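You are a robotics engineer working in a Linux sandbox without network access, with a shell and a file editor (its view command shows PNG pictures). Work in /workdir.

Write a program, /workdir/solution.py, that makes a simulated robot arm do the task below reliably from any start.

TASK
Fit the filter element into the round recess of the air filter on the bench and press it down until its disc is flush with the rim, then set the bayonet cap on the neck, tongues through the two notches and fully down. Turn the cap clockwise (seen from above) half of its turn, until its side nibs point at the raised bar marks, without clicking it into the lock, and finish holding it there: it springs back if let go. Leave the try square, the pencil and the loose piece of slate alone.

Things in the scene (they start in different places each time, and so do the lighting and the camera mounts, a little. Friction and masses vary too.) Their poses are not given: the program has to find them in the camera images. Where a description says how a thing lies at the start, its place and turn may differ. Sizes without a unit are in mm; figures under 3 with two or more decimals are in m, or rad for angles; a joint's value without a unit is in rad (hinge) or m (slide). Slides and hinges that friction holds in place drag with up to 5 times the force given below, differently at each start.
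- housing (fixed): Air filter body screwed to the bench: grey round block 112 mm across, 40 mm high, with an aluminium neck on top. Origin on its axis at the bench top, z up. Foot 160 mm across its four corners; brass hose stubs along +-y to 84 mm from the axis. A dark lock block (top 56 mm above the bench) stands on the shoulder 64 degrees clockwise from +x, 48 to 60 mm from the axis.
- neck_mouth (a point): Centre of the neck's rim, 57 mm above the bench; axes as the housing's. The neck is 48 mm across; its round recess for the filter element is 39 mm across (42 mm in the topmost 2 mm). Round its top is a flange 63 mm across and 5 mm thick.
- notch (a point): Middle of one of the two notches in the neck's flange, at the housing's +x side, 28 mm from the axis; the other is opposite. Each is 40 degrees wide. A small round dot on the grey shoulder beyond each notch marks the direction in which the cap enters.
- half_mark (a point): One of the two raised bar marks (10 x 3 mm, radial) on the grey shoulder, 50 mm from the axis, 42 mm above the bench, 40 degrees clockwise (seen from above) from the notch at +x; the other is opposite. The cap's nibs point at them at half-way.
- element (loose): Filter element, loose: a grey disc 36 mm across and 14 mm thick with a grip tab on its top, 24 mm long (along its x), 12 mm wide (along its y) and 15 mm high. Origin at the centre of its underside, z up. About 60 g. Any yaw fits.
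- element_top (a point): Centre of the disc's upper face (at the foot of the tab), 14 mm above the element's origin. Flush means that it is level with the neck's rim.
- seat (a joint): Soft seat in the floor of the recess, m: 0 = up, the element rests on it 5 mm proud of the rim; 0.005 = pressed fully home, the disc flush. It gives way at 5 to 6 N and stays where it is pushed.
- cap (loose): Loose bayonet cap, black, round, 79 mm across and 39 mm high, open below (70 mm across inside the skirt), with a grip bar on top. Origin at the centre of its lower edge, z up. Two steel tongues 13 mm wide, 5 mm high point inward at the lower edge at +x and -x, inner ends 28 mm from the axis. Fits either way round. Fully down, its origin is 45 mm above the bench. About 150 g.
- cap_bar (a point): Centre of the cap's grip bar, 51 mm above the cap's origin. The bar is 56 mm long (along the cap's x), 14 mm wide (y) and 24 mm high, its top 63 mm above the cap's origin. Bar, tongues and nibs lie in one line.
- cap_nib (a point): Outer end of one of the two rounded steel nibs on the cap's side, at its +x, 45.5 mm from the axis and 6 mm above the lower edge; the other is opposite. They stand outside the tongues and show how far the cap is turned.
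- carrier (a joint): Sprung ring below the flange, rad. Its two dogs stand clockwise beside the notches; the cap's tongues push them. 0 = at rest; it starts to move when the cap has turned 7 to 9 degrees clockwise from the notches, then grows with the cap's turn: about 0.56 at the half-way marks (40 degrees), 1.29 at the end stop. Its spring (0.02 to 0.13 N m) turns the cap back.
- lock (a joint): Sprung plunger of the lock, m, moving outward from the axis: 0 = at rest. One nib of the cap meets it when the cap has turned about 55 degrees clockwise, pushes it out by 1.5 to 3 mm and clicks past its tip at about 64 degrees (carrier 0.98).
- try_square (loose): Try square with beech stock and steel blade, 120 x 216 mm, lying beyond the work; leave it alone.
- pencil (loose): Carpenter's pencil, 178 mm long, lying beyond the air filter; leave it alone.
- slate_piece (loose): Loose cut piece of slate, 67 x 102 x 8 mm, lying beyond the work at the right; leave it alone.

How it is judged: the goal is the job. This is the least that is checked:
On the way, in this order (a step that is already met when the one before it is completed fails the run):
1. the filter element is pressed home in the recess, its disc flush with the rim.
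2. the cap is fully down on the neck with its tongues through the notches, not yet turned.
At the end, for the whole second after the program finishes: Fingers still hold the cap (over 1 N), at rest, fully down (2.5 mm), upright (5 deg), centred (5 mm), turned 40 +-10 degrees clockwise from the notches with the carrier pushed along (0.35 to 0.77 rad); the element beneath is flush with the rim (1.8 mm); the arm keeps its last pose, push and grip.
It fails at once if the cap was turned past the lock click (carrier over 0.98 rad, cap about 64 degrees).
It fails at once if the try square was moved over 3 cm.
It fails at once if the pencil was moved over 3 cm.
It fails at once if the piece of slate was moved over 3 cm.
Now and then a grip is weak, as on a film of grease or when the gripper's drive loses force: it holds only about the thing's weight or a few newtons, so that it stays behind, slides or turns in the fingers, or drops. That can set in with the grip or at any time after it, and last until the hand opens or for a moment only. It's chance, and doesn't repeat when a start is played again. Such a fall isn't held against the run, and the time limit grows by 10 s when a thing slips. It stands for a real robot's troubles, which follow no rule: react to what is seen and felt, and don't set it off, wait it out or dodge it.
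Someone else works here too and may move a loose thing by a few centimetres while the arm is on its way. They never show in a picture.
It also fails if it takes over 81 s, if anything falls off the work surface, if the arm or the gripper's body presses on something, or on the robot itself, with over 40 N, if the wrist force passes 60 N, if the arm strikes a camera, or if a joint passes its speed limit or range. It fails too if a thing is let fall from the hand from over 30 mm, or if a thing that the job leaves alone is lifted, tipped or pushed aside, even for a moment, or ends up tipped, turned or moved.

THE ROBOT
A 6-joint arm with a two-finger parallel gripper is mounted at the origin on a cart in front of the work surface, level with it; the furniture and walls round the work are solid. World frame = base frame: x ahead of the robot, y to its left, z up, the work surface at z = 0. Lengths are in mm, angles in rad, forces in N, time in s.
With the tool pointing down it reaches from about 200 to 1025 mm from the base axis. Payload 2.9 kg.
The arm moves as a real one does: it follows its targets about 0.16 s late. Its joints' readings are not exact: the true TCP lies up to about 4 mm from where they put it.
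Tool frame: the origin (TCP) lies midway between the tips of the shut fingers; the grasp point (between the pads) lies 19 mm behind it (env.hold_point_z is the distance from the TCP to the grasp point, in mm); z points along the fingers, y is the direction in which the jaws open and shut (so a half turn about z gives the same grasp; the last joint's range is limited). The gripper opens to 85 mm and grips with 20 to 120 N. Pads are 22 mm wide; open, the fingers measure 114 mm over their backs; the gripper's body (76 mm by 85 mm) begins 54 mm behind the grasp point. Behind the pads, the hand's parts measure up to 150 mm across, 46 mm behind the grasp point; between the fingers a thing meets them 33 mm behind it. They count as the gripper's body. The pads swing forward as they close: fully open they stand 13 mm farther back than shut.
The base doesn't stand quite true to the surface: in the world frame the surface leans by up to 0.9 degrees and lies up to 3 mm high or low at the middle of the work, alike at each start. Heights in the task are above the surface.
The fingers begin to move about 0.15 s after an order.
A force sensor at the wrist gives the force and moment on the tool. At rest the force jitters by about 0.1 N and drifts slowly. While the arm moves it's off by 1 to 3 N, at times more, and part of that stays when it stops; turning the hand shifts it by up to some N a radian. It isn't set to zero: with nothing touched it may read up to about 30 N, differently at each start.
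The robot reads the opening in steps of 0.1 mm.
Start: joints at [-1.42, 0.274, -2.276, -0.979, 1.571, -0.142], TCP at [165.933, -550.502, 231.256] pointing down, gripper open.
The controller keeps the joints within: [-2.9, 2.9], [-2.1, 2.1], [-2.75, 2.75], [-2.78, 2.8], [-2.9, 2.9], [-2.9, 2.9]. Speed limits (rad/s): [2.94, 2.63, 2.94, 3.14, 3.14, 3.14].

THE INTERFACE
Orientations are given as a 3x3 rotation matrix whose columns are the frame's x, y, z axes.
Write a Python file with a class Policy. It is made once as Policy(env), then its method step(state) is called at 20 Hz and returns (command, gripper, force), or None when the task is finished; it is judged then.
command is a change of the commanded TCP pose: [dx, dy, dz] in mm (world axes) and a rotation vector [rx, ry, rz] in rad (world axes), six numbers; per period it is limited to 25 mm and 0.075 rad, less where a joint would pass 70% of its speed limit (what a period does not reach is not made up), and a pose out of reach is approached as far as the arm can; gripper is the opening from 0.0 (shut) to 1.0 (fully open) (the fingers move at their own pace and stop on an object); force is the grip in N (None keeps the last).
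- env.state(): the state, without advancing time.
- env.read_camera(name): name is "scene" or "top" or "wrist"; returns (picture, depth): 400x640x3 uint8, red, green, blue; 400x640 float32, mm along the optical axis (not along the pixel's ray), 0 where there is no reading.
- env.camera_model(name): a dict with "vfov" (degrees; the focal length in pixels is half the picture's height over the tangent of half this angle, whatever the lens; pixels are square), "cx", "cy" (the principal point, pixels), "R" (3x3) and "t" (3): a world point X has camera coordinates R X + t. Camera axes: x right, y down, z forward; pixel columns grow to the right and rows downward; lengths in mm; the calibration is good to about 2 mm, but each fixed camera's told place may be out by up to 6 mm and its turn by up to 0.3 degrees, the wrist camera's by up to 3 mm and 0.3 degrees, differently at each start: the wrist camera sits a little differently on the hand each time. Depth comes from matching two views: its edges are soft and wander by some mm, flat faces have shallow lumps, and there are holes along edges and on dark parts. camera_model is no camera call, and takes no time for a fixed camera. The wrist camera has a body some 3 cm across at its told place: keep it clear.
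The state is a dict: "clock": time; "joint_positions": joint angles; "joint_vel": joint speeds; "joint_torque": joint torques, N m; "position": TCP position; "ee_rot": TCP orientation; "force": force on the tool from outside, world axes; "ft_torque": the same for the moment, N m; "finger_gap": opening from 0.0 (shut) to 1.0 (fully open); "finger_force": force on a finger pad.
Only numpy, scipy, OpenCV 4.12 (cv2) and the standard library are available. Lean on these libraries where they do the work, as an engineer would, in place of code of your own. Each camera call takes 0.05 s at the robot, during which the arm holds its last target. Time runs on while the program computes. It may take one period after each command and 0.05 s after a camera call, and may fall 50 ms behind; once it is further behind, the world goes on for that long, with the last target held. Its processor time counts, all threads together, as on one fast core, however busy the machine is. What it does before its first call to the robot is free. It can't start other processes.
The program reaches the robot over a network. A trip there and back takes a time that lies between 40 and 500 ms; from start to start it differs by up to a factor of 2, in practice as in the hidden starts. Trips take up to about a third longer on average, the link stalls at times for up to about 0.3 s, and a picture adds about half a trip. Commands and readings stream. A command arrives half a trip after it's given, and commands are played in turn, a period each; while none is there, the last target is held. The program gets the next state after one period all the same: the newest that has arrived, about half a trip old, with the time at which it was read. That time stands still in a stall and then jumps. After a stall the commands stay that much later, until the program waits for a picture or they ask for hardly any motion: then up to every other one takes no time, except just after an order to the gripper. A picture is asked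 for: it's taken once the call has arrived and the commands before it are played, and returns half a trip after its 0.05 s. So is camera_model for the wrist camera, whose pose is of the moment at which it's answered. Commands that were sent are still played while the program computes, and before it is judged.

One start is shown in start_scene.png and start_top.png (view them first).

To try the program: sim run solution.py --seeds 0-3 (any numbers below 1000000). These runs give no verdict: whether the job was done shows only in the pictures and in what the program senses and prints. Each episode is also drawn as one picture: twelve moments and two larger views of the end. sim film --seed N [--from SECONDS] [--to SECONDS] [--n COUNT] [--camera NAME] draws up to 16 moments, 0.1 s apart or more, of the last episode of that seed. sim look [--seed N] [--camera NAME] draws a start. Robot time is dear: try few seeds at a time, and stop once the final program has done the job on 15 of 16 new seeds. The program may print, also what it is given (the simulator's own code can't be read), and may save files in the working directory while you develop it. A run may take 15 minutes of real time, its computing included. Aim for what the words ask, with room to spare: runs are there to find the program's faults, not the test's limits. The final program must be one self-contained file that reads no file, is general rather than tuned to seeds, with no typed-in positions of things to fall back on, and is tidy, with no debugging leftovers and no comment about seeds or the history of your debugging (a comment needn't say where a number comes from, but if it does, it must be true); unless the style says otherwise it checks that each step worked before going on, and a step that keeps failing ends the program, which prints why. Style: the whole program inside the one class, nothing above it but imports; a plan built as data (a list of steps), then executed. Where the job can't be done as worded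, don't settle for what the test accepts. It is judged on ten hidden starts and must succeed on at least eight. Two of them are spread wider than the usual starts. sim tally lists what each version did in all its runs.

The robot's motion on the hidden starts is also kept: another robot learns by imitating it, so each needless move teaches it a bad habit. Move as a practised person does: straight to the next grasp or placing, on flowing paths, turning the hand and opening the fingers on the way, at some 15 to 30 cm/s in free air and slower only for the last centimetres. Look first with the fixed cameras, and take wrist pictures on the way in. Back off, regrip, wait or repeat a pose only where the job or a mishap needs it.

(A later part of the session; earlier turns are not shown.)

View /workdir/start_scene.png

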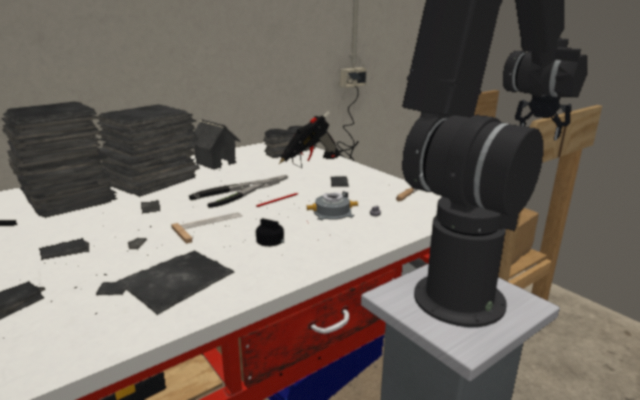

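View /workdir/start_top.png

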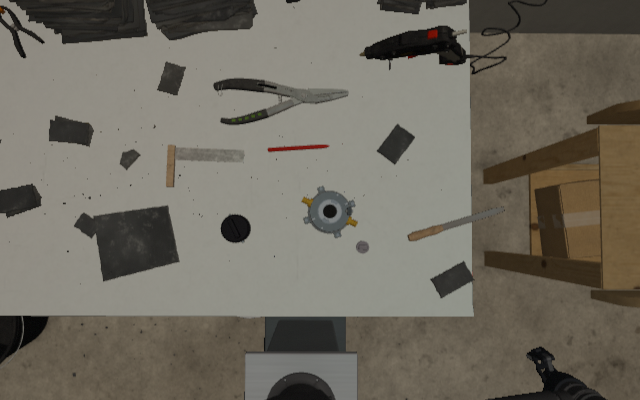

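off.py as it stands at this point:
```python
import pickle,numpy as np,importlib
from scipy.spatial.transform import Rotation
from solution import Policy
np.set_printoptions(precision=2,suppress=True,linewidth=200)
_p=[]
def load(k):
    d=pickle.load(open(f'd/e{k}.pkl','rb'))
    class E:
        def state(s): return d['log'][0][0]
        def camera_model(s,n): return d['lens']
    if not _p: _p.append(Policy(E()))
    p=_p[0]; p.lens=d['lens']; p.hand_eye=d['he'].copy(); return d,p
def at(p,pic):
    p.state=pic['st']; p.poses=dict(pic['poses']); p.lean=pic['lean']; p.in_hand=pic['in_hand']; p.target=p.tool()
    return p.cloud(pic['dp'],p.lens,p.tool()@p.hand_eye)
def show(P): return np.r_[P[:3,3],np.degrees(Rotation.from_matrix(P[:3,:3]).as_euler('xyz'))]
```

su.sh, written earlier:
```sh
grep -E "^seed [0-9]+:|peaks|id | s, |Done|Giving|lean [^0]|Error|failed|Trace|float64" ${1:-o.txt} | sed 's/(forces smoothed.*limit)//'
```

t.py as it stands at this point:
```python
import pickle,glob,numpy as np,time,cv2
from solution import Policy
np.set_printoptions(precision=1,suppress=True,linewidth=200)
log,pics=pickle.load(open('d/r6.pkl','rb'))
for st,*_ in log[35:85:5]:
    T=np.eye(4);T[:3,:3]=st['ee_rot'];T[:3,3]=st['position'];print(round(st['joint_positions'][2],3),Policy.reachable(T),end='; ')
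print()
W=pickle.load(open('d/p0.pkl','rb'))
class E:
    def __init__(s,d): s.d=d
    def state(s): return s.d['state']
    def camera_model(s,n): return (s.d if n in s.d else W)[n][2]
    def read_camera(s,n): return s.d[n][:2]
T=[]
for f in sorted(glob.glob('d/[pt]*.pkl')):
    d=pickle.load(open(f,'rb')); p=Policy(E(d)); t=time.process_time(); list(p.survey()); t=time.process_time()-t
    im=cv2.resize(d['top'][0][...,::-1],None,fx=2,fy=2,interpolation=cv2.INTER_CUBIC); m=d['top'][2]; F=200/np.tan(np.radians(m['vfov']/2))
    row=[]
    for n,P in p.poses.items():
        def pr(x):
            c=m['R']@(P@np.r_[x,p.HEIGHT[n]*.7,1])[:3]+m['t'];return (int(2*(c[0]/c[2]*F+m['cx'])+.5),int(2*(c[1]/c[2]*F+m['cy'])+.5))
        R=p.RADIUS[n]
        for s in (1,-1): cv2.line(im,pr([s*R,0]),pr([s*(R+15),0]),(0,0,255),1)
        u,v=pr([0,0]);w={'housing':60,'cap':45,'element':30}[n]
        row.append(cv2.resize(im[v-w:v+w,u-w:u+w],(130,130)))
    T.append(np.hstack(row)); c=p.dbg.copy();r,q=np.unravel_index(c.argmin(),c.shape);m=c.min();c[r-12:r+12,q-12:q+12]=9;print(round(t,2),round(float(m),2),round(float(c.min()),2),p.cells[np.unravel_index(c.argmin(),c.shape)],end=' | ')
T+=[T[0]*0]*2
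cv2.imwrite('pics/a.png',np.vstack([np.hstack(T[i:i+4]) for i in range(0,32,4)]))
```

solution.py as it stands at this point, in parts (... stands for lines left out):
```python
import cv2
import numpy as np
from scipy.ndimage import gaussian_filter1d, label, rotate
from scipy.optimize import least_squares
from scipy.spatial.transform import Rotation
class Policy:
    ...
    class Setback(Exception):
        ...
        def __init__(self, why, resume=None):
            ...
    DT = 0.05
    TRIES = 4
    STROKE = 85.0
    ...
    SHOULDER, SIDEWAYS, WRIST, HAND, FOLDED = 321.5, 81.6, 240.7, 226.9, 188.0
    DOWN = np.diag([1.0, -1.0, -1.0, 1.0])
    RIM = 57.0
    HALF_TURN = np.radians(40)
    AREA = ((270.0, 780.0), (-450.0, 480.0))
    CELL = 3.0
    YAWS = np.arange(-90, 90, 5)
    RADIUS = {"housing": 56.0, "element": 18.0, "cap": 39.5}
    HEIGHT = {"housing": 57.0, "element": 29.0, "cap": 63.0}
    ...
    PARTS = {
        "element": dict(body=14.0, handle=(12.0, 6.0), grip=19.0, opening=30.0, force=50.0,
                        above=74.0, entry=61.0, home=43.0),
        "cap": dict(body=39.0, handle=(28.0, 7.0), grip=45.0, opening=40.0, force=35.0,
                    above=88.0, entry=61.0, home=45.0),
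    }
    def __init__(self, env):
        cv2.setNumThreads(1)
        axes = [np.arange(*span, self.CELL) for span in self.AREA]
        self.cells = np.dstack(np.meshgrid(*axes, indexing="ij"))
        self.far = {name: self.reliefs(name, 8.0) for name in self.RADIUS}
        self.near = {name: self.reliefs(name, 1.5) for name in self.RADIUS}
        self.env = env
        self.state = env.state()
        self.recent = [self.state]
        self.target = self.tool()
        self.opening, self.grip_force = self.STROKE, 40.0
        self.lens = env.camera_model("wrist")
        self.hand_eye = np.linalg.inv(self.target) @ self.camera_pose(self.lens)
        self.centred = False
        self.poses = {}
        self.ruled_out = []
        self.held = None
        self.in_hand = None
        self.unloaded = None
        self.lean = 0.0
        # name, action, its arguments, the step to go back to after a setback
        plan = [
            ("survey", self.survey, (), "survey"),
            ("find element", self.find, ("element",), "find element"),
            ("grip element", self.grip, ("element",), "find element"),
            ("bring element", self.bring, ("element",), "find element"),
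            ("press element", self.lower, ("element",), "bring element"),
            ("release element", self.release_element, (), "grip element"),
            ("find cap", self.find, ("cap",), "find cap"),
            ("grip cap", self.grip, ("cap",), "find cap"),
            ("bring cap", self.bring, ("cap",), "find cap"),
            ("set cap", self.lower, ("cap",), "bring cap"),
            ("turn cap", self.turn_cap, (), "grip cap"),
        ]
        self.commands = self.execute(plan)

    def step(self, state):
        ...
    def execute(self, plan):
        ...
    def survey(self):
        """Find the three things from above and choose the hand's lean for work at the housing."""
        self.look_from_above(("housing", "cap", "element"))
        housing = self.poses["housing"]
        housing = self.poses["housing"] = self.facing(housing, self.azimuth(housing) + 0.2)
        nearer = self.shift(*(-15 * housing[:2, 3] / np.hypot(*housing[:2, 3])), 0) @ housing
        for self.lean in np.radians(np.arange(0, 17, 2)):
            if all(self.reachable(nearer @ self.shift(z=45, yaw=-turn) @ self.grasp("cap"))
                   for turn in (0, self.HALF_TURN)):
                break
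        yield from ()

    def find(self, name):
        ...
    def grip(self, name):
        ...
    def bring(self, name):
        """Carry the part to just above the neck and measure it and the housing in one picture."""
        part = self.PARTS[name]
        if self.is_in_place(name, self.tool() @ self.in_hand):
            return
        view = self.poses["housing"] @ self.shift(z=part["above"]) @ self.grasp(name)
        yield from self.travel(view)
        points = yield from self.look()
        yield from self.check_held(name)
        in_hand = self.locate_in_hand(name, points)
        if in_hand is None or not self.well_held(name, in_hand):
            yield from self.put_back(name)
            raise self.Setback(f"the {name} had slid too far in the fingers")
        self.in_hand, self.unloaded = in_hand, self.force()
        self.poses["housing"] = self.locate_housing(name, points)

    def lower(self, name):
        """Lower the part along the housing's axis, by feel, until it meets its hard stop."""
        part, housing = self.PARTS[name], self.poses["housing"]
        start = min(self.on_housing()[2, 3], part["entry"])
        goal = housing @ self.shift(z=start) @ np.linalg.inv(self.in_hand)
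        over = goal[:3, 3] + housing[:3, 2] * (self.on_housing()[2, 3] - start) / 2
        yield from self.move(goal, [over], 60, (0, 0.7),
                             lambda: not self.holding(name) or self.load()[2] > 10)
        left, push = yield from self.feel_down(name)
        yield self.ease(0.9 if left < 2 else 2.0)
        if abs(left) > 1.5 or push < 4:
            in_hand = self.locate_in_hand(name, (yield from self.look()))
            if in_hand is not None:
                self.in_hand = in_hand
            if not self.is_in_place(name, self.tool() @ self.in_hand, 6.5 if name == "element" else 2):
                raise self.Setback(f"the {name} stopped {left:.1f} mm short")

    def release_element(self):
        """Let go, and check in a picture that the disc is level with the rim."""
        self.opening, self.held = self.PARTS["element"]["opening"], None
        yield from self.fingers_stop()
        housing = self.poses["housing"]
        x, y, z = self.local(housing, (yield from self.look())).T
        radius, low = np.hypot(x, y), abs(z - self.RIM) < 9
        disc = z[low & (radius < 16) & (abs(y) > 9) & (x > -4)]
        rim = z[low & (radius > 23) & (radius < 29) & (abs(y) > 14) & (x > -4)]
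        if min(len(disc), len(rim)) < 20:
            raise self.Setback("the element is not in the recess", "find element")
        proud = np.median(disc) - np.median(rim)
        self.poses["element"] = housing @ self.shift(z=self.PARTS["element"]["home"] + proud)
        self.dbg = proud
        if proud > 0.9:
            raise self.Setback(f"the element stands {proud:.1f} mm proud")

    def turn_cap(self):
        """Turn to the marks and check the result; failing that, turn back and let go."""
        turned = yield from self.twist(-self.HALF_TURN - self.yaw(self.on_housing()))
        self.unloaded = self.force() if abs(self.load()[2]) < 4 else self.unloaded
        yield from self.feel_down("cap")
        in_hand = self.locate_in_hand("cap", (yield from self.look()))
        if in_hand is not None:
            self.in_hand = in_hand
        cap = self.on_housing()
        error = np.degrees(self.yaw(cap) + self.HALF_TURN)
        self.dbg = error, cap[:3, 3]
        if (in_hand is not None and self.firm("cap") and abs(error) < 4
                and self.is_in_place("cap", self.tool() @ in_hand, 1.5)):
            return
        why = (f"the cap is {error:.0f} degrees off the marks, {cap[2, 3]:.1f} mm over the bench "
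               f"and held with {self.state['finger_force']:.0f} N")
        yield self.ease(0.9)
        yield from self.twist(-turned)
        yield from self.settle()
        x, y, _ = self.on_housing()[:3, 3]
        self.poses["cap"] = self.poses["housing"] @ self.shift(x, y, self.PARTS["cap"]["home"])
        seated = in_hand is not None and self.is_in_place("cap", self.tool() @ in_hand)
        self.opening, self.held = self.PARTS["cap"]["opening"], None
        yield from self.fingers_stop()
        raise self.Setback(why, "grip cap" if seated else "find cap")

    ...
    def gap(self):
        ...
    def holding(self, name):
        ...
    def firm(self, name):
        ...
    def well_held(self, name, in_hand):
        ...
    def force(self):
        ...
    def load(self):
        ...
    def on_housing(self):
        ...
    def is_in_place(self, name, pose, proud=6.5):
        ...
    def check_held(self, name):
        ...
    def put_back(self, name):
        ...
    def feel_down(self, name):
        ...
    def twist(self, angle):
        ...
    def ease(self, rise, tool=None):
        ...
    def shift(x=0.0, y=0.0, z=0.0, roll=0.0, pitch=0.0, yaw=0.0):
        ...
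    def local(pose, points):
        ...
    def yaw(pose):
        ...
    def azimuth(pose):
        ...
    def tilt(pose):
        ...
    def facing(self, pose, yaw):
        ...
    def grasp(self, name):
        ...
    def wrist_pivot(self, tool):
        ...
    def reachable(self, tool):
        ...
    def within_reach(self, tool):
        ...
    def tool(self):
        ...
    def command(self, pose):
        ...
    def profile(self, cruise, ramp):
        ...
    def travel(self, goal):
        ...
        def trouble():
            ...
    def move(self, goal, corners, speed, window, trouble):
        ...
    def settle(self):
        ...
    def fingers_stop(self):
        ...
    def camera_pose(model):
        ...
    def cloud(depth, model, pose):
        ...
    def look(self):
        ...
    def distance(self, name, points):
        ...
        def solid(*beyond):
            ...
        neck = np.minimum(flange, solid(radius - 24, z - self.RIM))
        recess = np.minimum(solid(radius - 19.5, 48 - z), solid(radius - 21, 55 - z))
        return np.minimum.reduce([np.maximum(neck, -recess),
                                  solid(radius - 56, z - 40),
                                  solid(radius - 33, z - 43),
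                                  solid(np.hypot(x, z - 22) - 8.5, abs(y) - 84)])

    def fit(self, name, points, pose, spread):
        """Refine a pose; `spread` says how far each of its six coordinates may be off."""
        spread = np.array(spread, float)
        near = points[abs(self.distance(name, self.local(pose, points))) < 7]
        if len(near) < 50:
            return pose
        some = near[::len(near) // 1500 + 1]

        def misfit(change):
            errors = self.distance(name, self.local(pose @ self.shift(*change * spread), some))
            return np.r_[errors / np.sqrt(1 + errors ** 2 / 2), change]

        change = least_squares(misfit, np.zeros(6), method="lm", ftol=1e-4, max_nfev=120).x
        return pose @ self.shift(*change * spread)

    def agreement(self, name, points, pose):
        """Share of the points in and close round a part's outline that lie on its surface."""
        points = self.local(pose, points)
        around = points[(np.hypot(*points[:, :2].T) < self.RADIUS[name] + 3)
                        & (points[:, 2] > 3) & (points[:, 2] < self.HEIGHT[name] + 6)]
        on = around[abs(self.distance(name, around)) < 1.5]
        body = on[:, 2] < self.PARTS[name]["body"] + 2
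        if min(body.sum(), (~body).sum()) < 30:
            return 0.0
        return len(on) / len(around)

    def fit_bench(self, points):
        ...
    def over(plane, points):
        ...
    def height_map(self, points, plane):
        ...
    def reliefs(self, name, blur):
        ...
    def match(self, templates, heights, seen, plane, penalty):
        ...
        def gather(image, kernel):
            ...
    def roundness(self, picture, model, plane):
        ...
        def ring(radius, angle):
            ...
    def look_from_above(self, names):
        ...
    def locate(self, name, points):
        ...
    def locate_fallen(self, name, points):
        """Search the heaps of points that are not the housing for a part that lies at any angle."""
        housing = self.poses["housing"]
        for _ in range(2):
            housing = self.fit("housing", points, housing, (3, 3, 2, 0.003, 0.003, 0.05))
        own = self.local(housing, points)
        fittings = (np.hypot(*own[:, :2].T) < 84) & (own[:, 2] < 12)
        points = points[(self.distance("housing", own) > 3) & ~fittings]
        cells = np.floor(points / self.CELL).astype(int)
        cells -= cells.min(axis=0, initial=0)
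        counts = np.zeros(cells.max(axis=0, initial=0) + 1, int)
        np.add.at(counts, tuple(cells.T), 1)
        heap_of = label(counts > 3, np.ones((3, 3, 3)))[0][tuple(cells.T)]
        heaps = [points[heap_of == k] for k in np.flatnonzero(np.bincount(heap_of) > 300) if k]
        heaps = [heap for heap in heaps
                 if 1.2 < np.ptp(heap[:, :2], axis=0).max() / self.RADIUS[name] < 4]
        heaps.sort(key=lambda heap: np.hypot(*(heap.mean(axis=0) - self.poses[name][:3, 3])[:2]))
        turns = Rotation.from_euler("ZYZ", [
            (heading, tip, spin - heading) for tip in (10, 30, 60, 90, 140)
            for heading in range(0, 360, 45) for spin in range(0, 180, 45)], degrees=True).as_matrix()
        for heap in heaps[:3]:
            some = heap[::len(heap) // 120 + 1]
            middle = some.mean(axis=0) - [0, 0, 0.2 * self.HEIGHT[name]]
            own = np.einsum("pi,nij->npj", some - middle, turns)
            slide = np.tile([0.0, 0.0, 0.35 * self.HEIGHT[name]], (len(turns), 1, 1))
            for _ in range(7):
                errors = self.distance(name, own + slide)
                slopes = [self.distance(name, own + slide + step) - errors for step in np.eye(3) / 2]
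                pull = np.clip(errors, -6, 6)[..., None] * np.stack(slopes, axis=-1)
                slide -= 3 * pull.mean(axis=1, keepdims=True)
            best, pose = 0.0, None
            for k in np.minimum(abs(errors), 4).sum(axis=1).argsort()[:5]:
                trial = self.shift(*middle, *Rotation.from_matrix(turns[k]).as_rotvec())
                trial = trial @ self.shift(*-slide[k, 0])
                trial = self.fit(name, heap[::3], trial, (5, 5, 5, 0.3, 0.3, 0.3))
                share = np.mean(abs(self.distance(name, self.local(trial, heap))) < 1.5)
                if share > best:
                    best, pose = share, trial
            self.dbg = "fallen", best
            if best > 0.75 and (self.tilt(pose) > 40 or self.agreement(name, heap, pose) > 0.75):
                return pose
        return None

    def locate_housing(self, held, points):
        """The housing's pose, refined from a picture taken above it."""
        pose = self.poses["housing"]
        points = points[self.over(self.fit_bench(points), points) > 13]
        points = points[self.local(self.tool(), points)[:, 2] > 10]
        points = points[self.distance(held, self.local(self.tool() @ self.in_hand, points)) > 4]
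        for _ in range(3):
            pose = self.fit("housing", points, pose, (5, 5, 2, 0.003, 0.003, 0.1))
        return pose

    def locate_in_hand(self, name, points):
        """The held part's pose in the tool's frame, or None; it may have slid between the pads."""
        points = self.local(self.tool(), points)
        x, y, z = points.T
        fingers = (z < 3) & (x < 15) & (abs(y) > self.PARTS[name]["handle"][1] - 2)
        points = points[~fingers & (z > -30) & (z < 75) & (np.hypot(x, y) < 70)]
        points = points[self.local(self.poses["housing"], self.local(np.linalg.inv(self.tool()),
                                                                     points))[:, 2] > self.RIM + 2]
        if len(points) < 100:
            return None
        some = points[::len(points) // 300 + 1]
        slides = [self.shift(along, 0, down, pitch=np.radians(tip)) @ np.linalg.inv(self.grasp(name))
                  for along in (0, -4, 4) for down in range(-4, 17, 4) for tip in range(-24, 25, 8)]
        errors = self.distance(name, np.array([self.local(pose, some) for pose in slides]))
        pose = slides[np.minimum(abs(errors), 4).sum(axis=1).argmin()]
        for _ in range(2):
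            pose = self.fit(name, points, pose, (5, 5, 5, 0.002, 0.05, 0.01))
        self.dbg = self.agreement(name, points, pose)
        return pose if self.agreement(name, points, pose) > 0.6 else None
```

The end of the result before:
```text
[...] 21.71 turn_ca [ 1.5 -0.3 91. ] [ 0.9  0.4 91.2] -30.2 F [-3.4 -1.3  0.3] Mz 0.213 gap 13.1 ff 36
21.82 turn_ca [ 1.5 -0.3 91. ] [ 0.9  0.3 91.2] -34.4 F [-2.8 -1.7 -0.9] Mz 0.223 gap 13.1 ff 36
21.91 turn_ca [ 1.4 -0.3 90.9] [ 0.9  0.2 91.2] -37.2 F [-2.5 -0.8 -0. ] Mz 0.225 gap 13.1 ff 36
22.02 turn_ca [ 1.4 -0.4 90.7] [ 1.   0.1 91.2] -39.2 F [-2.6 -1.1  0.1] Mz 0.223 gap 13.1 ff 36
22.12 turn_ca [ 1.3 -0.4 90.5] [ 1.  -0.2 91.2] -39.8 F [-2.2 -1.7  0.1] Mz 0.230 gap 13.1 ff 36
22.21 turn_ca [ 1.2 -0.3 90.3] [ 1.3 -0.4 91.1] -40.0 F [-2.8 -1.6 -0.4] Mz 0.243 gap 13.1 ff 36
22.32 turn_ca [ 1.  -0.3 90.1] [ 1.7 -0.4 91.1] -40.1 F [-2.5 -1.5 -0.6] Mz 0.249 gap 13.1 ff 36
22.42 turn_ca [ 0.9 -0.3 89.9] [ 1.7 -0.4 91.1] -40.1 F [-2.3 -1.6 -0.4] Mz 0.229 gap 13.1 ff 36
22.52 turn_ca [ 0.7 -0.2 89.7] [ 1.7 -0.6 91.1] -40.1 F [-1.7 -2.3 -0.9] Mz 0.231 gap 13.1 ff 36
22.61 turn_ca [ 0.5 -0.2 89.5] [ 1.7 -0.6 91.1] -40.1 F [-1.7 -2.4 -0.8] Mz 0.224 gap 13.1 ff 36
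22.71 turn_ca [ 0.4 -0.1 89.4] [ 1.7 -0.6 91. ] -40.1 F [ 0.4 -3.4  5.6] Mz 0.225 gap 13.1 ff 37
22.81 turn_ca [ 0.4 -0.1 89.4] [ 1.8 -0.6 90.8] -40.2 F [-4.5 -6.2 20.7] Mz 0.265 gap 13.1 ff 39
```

```bash
cd /workdir; python3 - <<'E'
s=open('solution.py').read()
def rep(a,b):
    global s
    assert a in s,a
    s=s.replace(a,b)
rep('''        self.unloaded = self.force() if abs(self.load()[2]) < 4 else self.unloaded
        yield from self.feel_down("cap")
''','''        if self.on_housing()[2, 3] > self.PARTS["cap"]["home"] + 1:
            yield from self.feel_down("cap")
''')
rep('''        radius, low = np.hypot(x, y)''','''        yield self.ease(2.0)
        radius, low = np.hypot(x, y)''')
open('solution.py','w').write(s)
E
cat > t3.py <<'E'
from off import *
import glob,cv2
D=[]
for f in sorted(glob.glob('d/e*.pkl')):
    d,p=load(f[3:-4]); top=d['pics'][0]; m=[e[2] for e in d['ev'] if e[1]=='top'][0]
    gt={}
    for pic in d['pics']:
        for fn,n,P in pic.get('res',[]):
            if fn in('locate','locate_housing'): gt.setdefault(n,P)
    D.append((top,m,gt))
class E:
    def read_camera(s,n): return top['im'],top['dp']
    def camera_model(s,n): return m
p.env=E()
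w=lambda a:(np.degrees(a)+90)%180-90
for blur in (8,5,3):
  p.far={n:p.reliefs(n,blur) for n in p.RADIUS}; R=[]
  for top,m,gt in D:
    p.poses={};p.look_from_above(('housing','cap','element'))
    P=p.poses['element']; F=200/np.tan(np.radians(m['vfov']/2))
    c=m['R']@(P@[0,0,20,1])[:3]+m['t'];u,v=c[0]/c[2]*F+m['cx'],c[1]/c[2]*F+m['cy']
    R.append([w(p.yaw(p.poses[n])-p.yaw(gt[n])) for n in('housing','cap','element')]+list((p.poses['housing']-gt['housing'])[:3,3])+list((p.poses['cap']-gt['cap'])[:3,3]))
  print(blur);print(np.array(R).T.round().astype(int))
pickle.dump(D,open('d/gt.pk','wb'))
E
python3 t3.py
```

```text
8
[[  2   1   1  -3   4   0   3  -2   3   2   2   3  -1  -2   2  -2  -1]
 [ -1 -10   7   7   0   5 -11  -6  -1   0  -1   2 -13  18  -1  -5  -5]
 [ 40 -27 -48  -9 -12  16 -28 -10 -16  89 -57  52  46 -31 -22   6  24]
 [ -2   0   5   2  14   5  12   6   2   3   8   3   3   8  -2   2  -3]
 [ -2   3  -1  -3  -4   1   0   3  -7  -6  -4  -8   2   3  -4  -9   1]
 [  2   3   1   4   3   4   4   2   2   1   4   2   3   3   4   2   6]
 [  1   4   5   4   9   8  10   1   4   1   7  -2   3   9  -3  -1  -3]
 [  6   3   4   0  -2  -3  -7   4  -8  -2  -3  -8   7   4  -3  -3  -2]
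 [  2   3   2   5   3   3   3   2   3   1   3   3   3   5   4   1   6]]
5
[[  2   1   1  -3   4   0  -2  -2   3  -3   2   3  -1  -2   2  -2  -1]
 [ -1 -10   7   2   0   5  -6  -1   4   5  -1   2 -13  18  -1   0  -5]
 [ 40 -27 -23  -9  -7   6 -18 -10   4  89 -42  52  41 -31 -12  -4   9]
 [ -2   0   5   2  14   5  12   3   2   3   8   3   3   8  -2   2  -3]
 [ -2   3  -1  -3  -4   1   0   3  -7  -6  -4  -8   2   3  -4  -9   1]
 [  2   3   1   4   3   4   4   2   2   1   4   2   3   3   4   2   6]
 [  1   4   5   4   9   8  10   1   4   1   7  -2   3   9  -3  -1  -3]
 [  6   3   4   0  -2  -3  -7   4  -8  -2  -3  -8   7   4  -3  -3  -2]
 [  2   3   2   5   3   3   3   2   3   1   3   3   3   5   4   1   6]]
3
[[  2   1   1  -3  -1   0  -2  -2  -2  -3   2   3  -1  -2   2  -2  -1]
 [ -1 -10   7   2   5   5  -6  -1   4   5  -1   7 -13  18  -1   0  -5]
 [ 35 -27 -13  -9  -2   6  -8  -5  19 -86 -27  42  41 -31  -7 -14   4]
 [ -2   0   5   2  14   5  12   3   2   3   8   3   3   8  -2   2  -3]
 [ -2   3  -1  -3  -4   1   0   3  -7  -6  -4  -8   5   3  -4  -9   1]
 [  2   3   1   4   3   4   4   2   2   1   4   2   3   3   4   2   6]
 [  1   4   5   4   9   8  10   1   4   1   7  -2   3   9  -3  -1  -3]
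 [  6   3   4   0  -2  -3  -7   4  -8  -2  -6  -8   7   4  -3  -3  -2]
 [  2   3   2   5   3   3   3   2   3   1   3   3   3   5   4   1   6]]
```

```bash
cd /workdir; cat >> t3.py <<'E'
for rad in (10,12,14):
  R=[]
  for top,m,gt in D:
    p.poses={};p.look_from_above(('element',)); P=p.poses['element']; F=200/np.tan(np.radians(m['vfov']/2))
    c=m['R']@(P@[0,0,18,1])[:3]+m['t'];u,v=c[0]/c[2]*F+m['cx'],c[1]/c[2]*F+m['cy']
    g=cv2.getRectSubPix(top['im'].astype(np.float32).sum(2),(25,25),(u,v))
    # recentre on the outline
    bg=np.median(g); wgt=np.clip(abs(g-bg)/ (0.6*np.median(abs(g-bg)[9:16,9:16])),0,1)**2; yy,xx=np.mgrid[-12:13,-12:13]; wgt*=np.hypot(xx,yy)<9
    cx,cy=(wgt*xx).sum()/wgt.sum(),(wgt*yy).sum()/wgt.sum()
    gx,gy=cv2.Scharr(g,-1,1,0),cv2.Scharr(g,-1,0,1); k=np.hypot(xx-cx,yy-cy)<rad/2.8
    z=((gx+1j*gy)**2)[k].sum(); a=np.angle(z)/2+np.pi/2
    dirw=m['R'].T@[np.cos(a),np.sin(a),0]; R.append(w(np.arctan2(dirw[1],dirw[0])-p.yaw(gt['element'])))
  print(rad,np.round(R).astype(int))
E
python3 t3.py | tail -3; sed -i 's/self.reliefs(name, 8.0)/self.reliefs(name, 4.0)/' solution.py; sed -i 's/^from solution import Policy/src=open("solution.py").read().replace("        row, column = np.unravel","        self.dbg=cost\\n        row, column = np.unravel");exec(src)/; /^for st,\*_/,+1d' t.py; python3 t.py
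```

```text
10 [ -5 -40  79  -6 -84  -5   1  36   6  -4 -32   4   0  -7   4  90  -5]
12 [ -5 -47  50  -5 -86  -5   2  52   6  -5 -27   4   1   5   3   7  -5]
14 [ -4 -24  42  -3 -78  -4   1  76   3  -4  -6  -1  -1  -2   9  12  -6]

0.21 0.23 0.87 [690. 414.] | 0.21 0.18 0.9 [645. 402.] | 0.21 0.19 0.77 [603.  48.] | 0.21 0.19 0.84 [ 702. -306.] | 0.23 0.26 0.89 [540. 306.] | 0.24 0.2 0.78 [522. 294.] | 0.22 0.21 0.78 [429.  78.] | 0.24 0.27 0.8 [549.  39.] | 0.23 0.26 0.76 [684. -93.] | 0.23 0.28 0.86 [738. -93.] | 0.23 0.2 0.9 [612. 363.] | 0.24 0.2 0.74 [561. 291.] | 0.23 0.19 0.86 [729. 129.] | 0.21 0.23 0.88 [543.  63.] | 0.2 0.17 0.76 [ 603. -195.] | 0.23 0.22 0.9 [414.  81.] | 0.2 0.19 0.83 [774. 468.] | 0.24 0.22 0.79 [639. 402.] | 0.24 0.21 0.79 [ 585. -168.] | 0.22 0.19 0.7 [651. 345.] | 0.19 0.35 0.7 [705.  54.] | 0.29 0.2 0.77 [405.  78.] | 0.21 0.24 0.7 [654. 342.] | 0.27 0.3 0.86 [654. 402.] | 0.21 0.2 0.81 [546. 291.] | 0.21 0.26 0.83 [ 582. -132.] | 0.25 0.19 0.86 [648. 378.] | 0.25 0.2 0.81 [666. 363.] | 0.23 0.31 0.86 [648. 354.] | 0.19 0.21 0.81 [549. 294.] |
```

```bash
cd /workdir; python3 - <<'E'
s=open('solution.py').read()
def between(a,b,new):
    global s
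    i=s.index(a); j=s.index(b,i) if b else len(s); s=s[:i]+new+s[j:]
def rep(a,b):
    global s
    assert a in s,a
    s=s.replace(a,b)
between("    def fit(self","    def agreement",'''    def fit(self, name, points, pose, spread, scales=(1,)):
        """Refine a thing's pose. `spread` says how far each of the six coordinates may plausibly
        be off; there is one pass for each of `scales`, the misfit beyond which points fade out."""
        spread = np.array(spread, float)

        def misfit(change):
            errors = self.distance(name, self.local(pose @ self.shift(*change * spread), some))
            return np.r_[errors / np.sqrt(1 + (errors / scale) ** 2 / 2), change]

        points = points[::len(points) // 20000 + 1]
        for scale in scales:
            near = points[abs(self.distance(name, self.local(pose, points))) < 7 * scale]
            if len(near) < 50:
                break
            some = near[::len(near) * scale // 1500 + 1]
            change = least_squares(misfit, np.zeros(6), method="lm", ftol=1e-4, max_nfev=120).x
            pose = pose @ self.shift(*change * spread)
        return pose

''')
between("    def locate_housing","    def locate_in_hand",'''    def locate_housing(self, held, points):
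        """The housing's pose, refined from a picture taken above it, or None."""
        pose = self.poses["housing"]
        points = points[self.over(self.fit_bench(points), points) > 13]
        points = points[np.hypot(*(points[:, :2] - pose[:2, 3]).T) < 110]
        points = points[self.local(self.tool(), points)[:, 2] > 10]
        points = points[self.distance(held, self.local(self.tool() @ self.in_hand, points)) > 4]
        pose = self.fit("housing", points, pose, (5, 5, 2, 0.003, 0.003, 0.1), (4, 2, 1))
        own = self.local(pose, points)
        errors = self.distance("housing", own[np.hypot(*own[:, :2].T) < 60])
        self.dbg = np.mean(abs(errors) < 1.5)
        return pose if (abs(errors) < 1.5).sum() > max(0.6 * len(errors), 1000) else None

''')
rep('''        housing = self.poses["housing"]
        for _ in range(2):
            housing = self.fit("housing", points, housing, (3, 3, 2, 0.003, 0.003, 0.05))
''','''        housing = self.fit("housing", points, self.poses["housing"],
                           (3, 3, 2, 0.003, 0.003, 0.05), (2, 1))
''')
rep('''        for _ in range(2):
            pose = self.fit(name, points, pose, (5, 5, 5, 0.002, 0.05, 0.01))
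''','''        pose = self.fit(name, points, pose, (5, 5, 5, 0.002, 0.05, 0.01), (1, 1))
''')
rep('''        self.poses["housing"] = self.locate_housing(name, points)
''','''        housing = self.locate_housing(name, points)
        if housing is None:
            raise self.Setback("the housing is not to be made out", f"bring {name}")
        self.poses["housing"] = housing
''')
open('solution.py','w').write(s)
E
cat > t4.py <<'E'
from off import *
import glob,time
rng=np.random.default_rng(0)
for f in sorted(glob.glob('d/e*.pkl')):
    d,p=load(f[3:-4])
    for pic in d['pics']:
        r={fn:P for fn,n,P in pic.get('res',[])}
        if 'locate_housing' in r and 'he' in pic:
            p.hand_eye=pic['he']; pts=at(p,pic); p.in_hand=r['locate_in_hand']; n=pic['tag'].split()[1]; o=[]
            for k in range(4):
                a=rng.uniform(0,7); m=22 if n=='element' else 4
                p.poses['housing']=r['locate_housing']@p.shift(m*np.cos(a),m*np.sin(a),m/3,yaw=m/150*rng.choice([-1,1]))
                t=time.process_time();P=p.locate_housing(n,pts);t=time.process_time()-t
                e=show(np.linalg.inv(r['locate_housing'])@P) if P is not None else np.ones(6)*99
                o.append((round(float(np.linalg.norm(e[:3])),1),round(float(e[5]),1)))
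            print(f,n,o,round(p.dbg,2),round(t,2))
E
python3 t4.py
cat > inj.py <<'E'

_Dev=Policy
class Policy(_Dev):
    def step(s,st):
        r=super().step(st)
        if r is None: return r
        mode=MODES.get(s._id)
        if mode and s.held==mode[0] and s._tag.startswith('bring') and not hasattr(s,'_n'):
            if np.hypot(*(st['position']-s.poses['housing'][:3,3])[:2])<mode[1]: s._n=0; print('DROP',st['clock'])
        if hasattr(s,'_n'):
            s._n+=1
            if s._n<=mode[2]: return r[0],(2*s.PARTS[mode[0]]['handle'][1]+2)/85,r[2]
        return r
E
(cat solution.py devtail.py inj.py; echo "MODES={38007:('element',120,5),95690:('element',75,5),17439:('element',25,5),27685:('cap',110,6),21687:('cap',20,6)}") > devi.py; sim run devi.py --seeds 3,4,5,10,13 > o.txt; sh su.sh
```

```text
d/e104090.pkl element [(0.1, -0.3), (0.1, -0.2), (0.2, -0.1), (0.1, -0.3)] 0.87 0.13
d/e104090.pkl cap [(0.1, 0.1), (0.3, -0.0), (0.6, 0.1), (0.3, 0.2)] 0.76 0.11
d/e17243.pkl element [(0.2, 0.1), (0.3, -0.0), (0.1, 0.2), (0.3, 0.1)] 0.86 0.12
d/e17243.pkl cap [(0.6, -0.0), (0.1, 0.1), (0.3, 0.1), (0.2, 0.0)] 0.77 0.16
d/e17439.pkl element [(0.1, -0.1), (0.1, 0.1), (0.1, -0.1), (0.1, 0.1)] 0.86 0.09
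d/e17439.pkl cap [(0.3, 0.0), (0.6, 0.0), (0.3, 0.1), (0.1, -0.1)] 0.76 0.09
d/e21687.pkl element [(0.1, 0.0), (0.2, 0.0), (0.2, 0.1), (0.1, 0.0)] 0.85 0.13
d/e21687.pkl cap [(0.1, -0.1), (0.2, -0.1), (0.2, -0.0), (0.4, -0.0)] 0.75 0.11
d/e27685.pkl element [(0.1, -0.2), (0.1, -0.2), (0.0, -0.2), (0.1, -0.1)] 0.87 0.11
d/e27685.pkl cap [(0.2, -0.1), (0.1, -0.1), (0.1, -0.1), (0.1, -0.2)] 0.76 0.1
d/e34699.pkl element [(0.1, 0.2), (0.2, 0.1), (0.2, 0.1), (0.1, 0.1)] 0.86 0.13
d/e34699.pkl cap [(0.3, -0.0), (0.3, 0.0), (0.1, -0.0), (0.2, 0.1)] 0.77 0.09
d/e38007.pkl element [(0.2, -0.1), (0.4, 0.1), (0.5, 0.1), (0.4, 0.1)] 0.87 0.14
d/e38007.pkl cap [(0.2, -0.1), (0.3, 0.0), (0.2, -0.2), (0.1, -0.0)] 0.76 0.13
d/e40797.pkl element [(0.2, 0.1), (0.2, -0.1), (0.2, -0.2), (0.1, -0.1)] 0.87 0.16
d/e40797.pkl cap [(0.2, 0.1), (0.1, 0.1), (0.1, 0.1), (0.1, 0.1)] 0.78 0.11
d/e46596.pkl element [(0.0, -0.0), (0.1, 0.1), (0.1, -0.1), (0.1, -0.1)] 0.87 0.09
d/e46596.pkl cap [(0.2, -0.3), (0.4, -0.1), (0.3, 0.0), (0.2, -0.2)] 0.77 0.06
d/e51874.pkl element [(0.2, 0.0), (0.3, -0.2), (0.2, -0.3), (0.5, -0.1)] 0.87 0.11
d/e51874.pkl cap [(0.1, -0.1), (0.0, 0.0), (0.0, 0.0), (0.2, -0.0)] 0.77 0.08
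d/e52899.pkl element [(0.1, 0.1), (0.3, 0.0), (0.3, -0.1), (0.1, 0.2)] 0.87 0.11
d/e52899.pkl cap [(0.1, -0.1), (0.1, 0.0), (0.1, -0.0), (0.4, 0.1)] 0.76 0.1
d/e62643.pkl element [(0.2, 0.1), (0.1, 0.2), (0.1, 0.1), (0.1, 0.1)] 0.87 0.11
d/e62643.pkl cap [(0.1, -0.0), (0.2, -0.0), (0.2, -0.2), (0.1, -0.0)] 0.76 0.09
d/e89167.pkl element [(0.1, -0.3), (0.1, -0.3), (0.2, -0.3), (0.2, -0.3)] 0.87 0.17
d/e89167.pkl cap [(0.2, -0.0), (0.1, -0.1), (0.3, -0.1), (0.1, -0.1)] 0.75 0.12
d/e95690.pkl element [(0.2, -0.1), (0.2, 0.0), (0.2, 0.1), (0.3, 0.1)] 0.87 0.18
d/e95690.pkl cap [(0.4, 0.2), (0.4, 0.2), (0.3, 0.0), (0.2, 0.3)] 0.74 0.12
seed 3: ran (15.85 s, 1.32 s of it while the program computed)
  peaks : {'wrist_N': 5.65, 'joint_speed': 0.43}; upsets: ['element was moved 25 mm at 2.9 s']
    id 38007
    8.3 s, bring element: the element slipped out of the fingers
        locate_fallen [502.3 -12.4  46.7] [-88.    0.5  -3.3] 0.37s ('fallen', np.float64(0.8433476394849786))
        locate [502.3 -12.4  46.7] [-88.    0.5  -3.3] 0.54s ('fallen', np.float64(0.8433476394849786))
    9.4 s, grip element: the element has fallen over
        locate_fallen [507.9 -14.   44.1] [-82.8  -2.   13. ] 0.51s ('fallen', np.float64(0.8453201970443349))
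        locate [507.9 -14.   44.1] [-82.8  -2.   13. ] 0.60s ('fallen', np.float64(0.8453201970443349))
    11.0 s, grip element: the element has fallen over
        locate_fallen [504.7  30.1  45.2] [84.8  0.  -3.4] 0.49s ('fallen', np.float64(0.8359375))
        locate [504.7  30.1  45.2] [84.8  0.  -3.4] 0.57s ('fallen', np.float64(0.8359375))
    12.5 s, grip element: the element has fallen over
        locate_fallen [501.6  28.7  44.4] [81.2  0.2  5.2] 0.31s ('fallen', np.float64(0.8058877644894205))
        locate [501.6  28.7  44.4] [81.2  0.2  5.2] 0.53s ('fallen', np.float64(0.8058877644894205))
    14.2 s, grip element: the element has fallen over
    Giving up: 'grip element' failed 4 times.
seed 4: ran (29.82 s, 0.7 s of it while the program computed)
  peaks : {'wrist_N': 20.78, 'joint_speed': 0.47}
    id 95690
    8.3 s, bring element: the element slipped out of the fingers
        locate_fallen [564.6  10.3  48.3] [-10.8 -25.8 152. ] 0.44s ('fallen', np.float64(0.9567623659633345))
        locate [564.6  10.3  48.3] [-10.8 -25.8 152. ] 0.58s ('fallen', np.float64(0.9567623659633345))
        -> (np.float64(-0.3007045157385103), array([ 0.57, -0.17, 45.25]))
    Done: the cap is held at the half-way marks.
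seed 5: stopped at 35.67 s: the force at the wrist passed 60 N (35.67 s, 0.78 s of it while the program computed)
  peaks : {'wrist_N': 61.07, 'joint_speed': 0.6}
    id 17439
    6.7 s, bring element: the element slipped out of the fingers
        locate_fallen [501.2 -18.8  47.4] [ 10.   15.1 168.7] 0.49s ('fallen', np.float64(0.9726575525175059))
        locate [501.2 -18.8  47.4] [ 10.   15.1 168.7] 0.58s ('fallen', np.float64(0.9726575525175059))
    10.2 s, bring element: something is in the way
    10.4 s, bring element: something is in the way
    33.8 s, turn cap: the cap is 17 degrees off the marks, 46.0 mm over the bench and held with 38 N
seed 10: ran (29.88 s, 1.04 s of it while the program computed)
  peaks : {'wrist_N': 45.6, 'joint_speed': 0.66}
    id 27685
    18.6 s, bring cap: the cap slipped out of the fingers
        locate_fallen [505.9 -50.2  46.3] [  8.7  15.4 164.2] 0.77s ('fallen', np.float64(0.9588425065988855))
        locate [505.9 -50.2  46.3] [  8.7  15.4 164.2] 0.97s ('fallen', np.float64(0.9588425065988855))
        -> (np.float64(-0.7171988022908744), array([-1.24,  1.88, 44.79]))
    Done: the cap is held at the half-way marks.
seed 13: ran (31.5 s, 1.07 s of it while the program computed)
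  peaks : {'wrist_N': 24.77, 'joint_speed': 0.52}; upsets: ['element was moved 32 mm at 2.8 s']
    id 21687
    19.5 s, bring cap: the cap slipped out of the fingers
        locate_fallen [561.2 -52.6  46.7] [ -8.2   8.5 -11.7] 0.87s ('fallen', np.float64(0.9526375249847918))
        locate [561.2 -52.6  46.7] [ -8.2   8.5 -11.7] 1.12s ('fallen', np.float64(0.9526375249847918))
        -> (np.float64(0.9393136706548693), array([ 1.97, -0.78, 45.53]))
    Done: the cap is held at the half-way marks.
```

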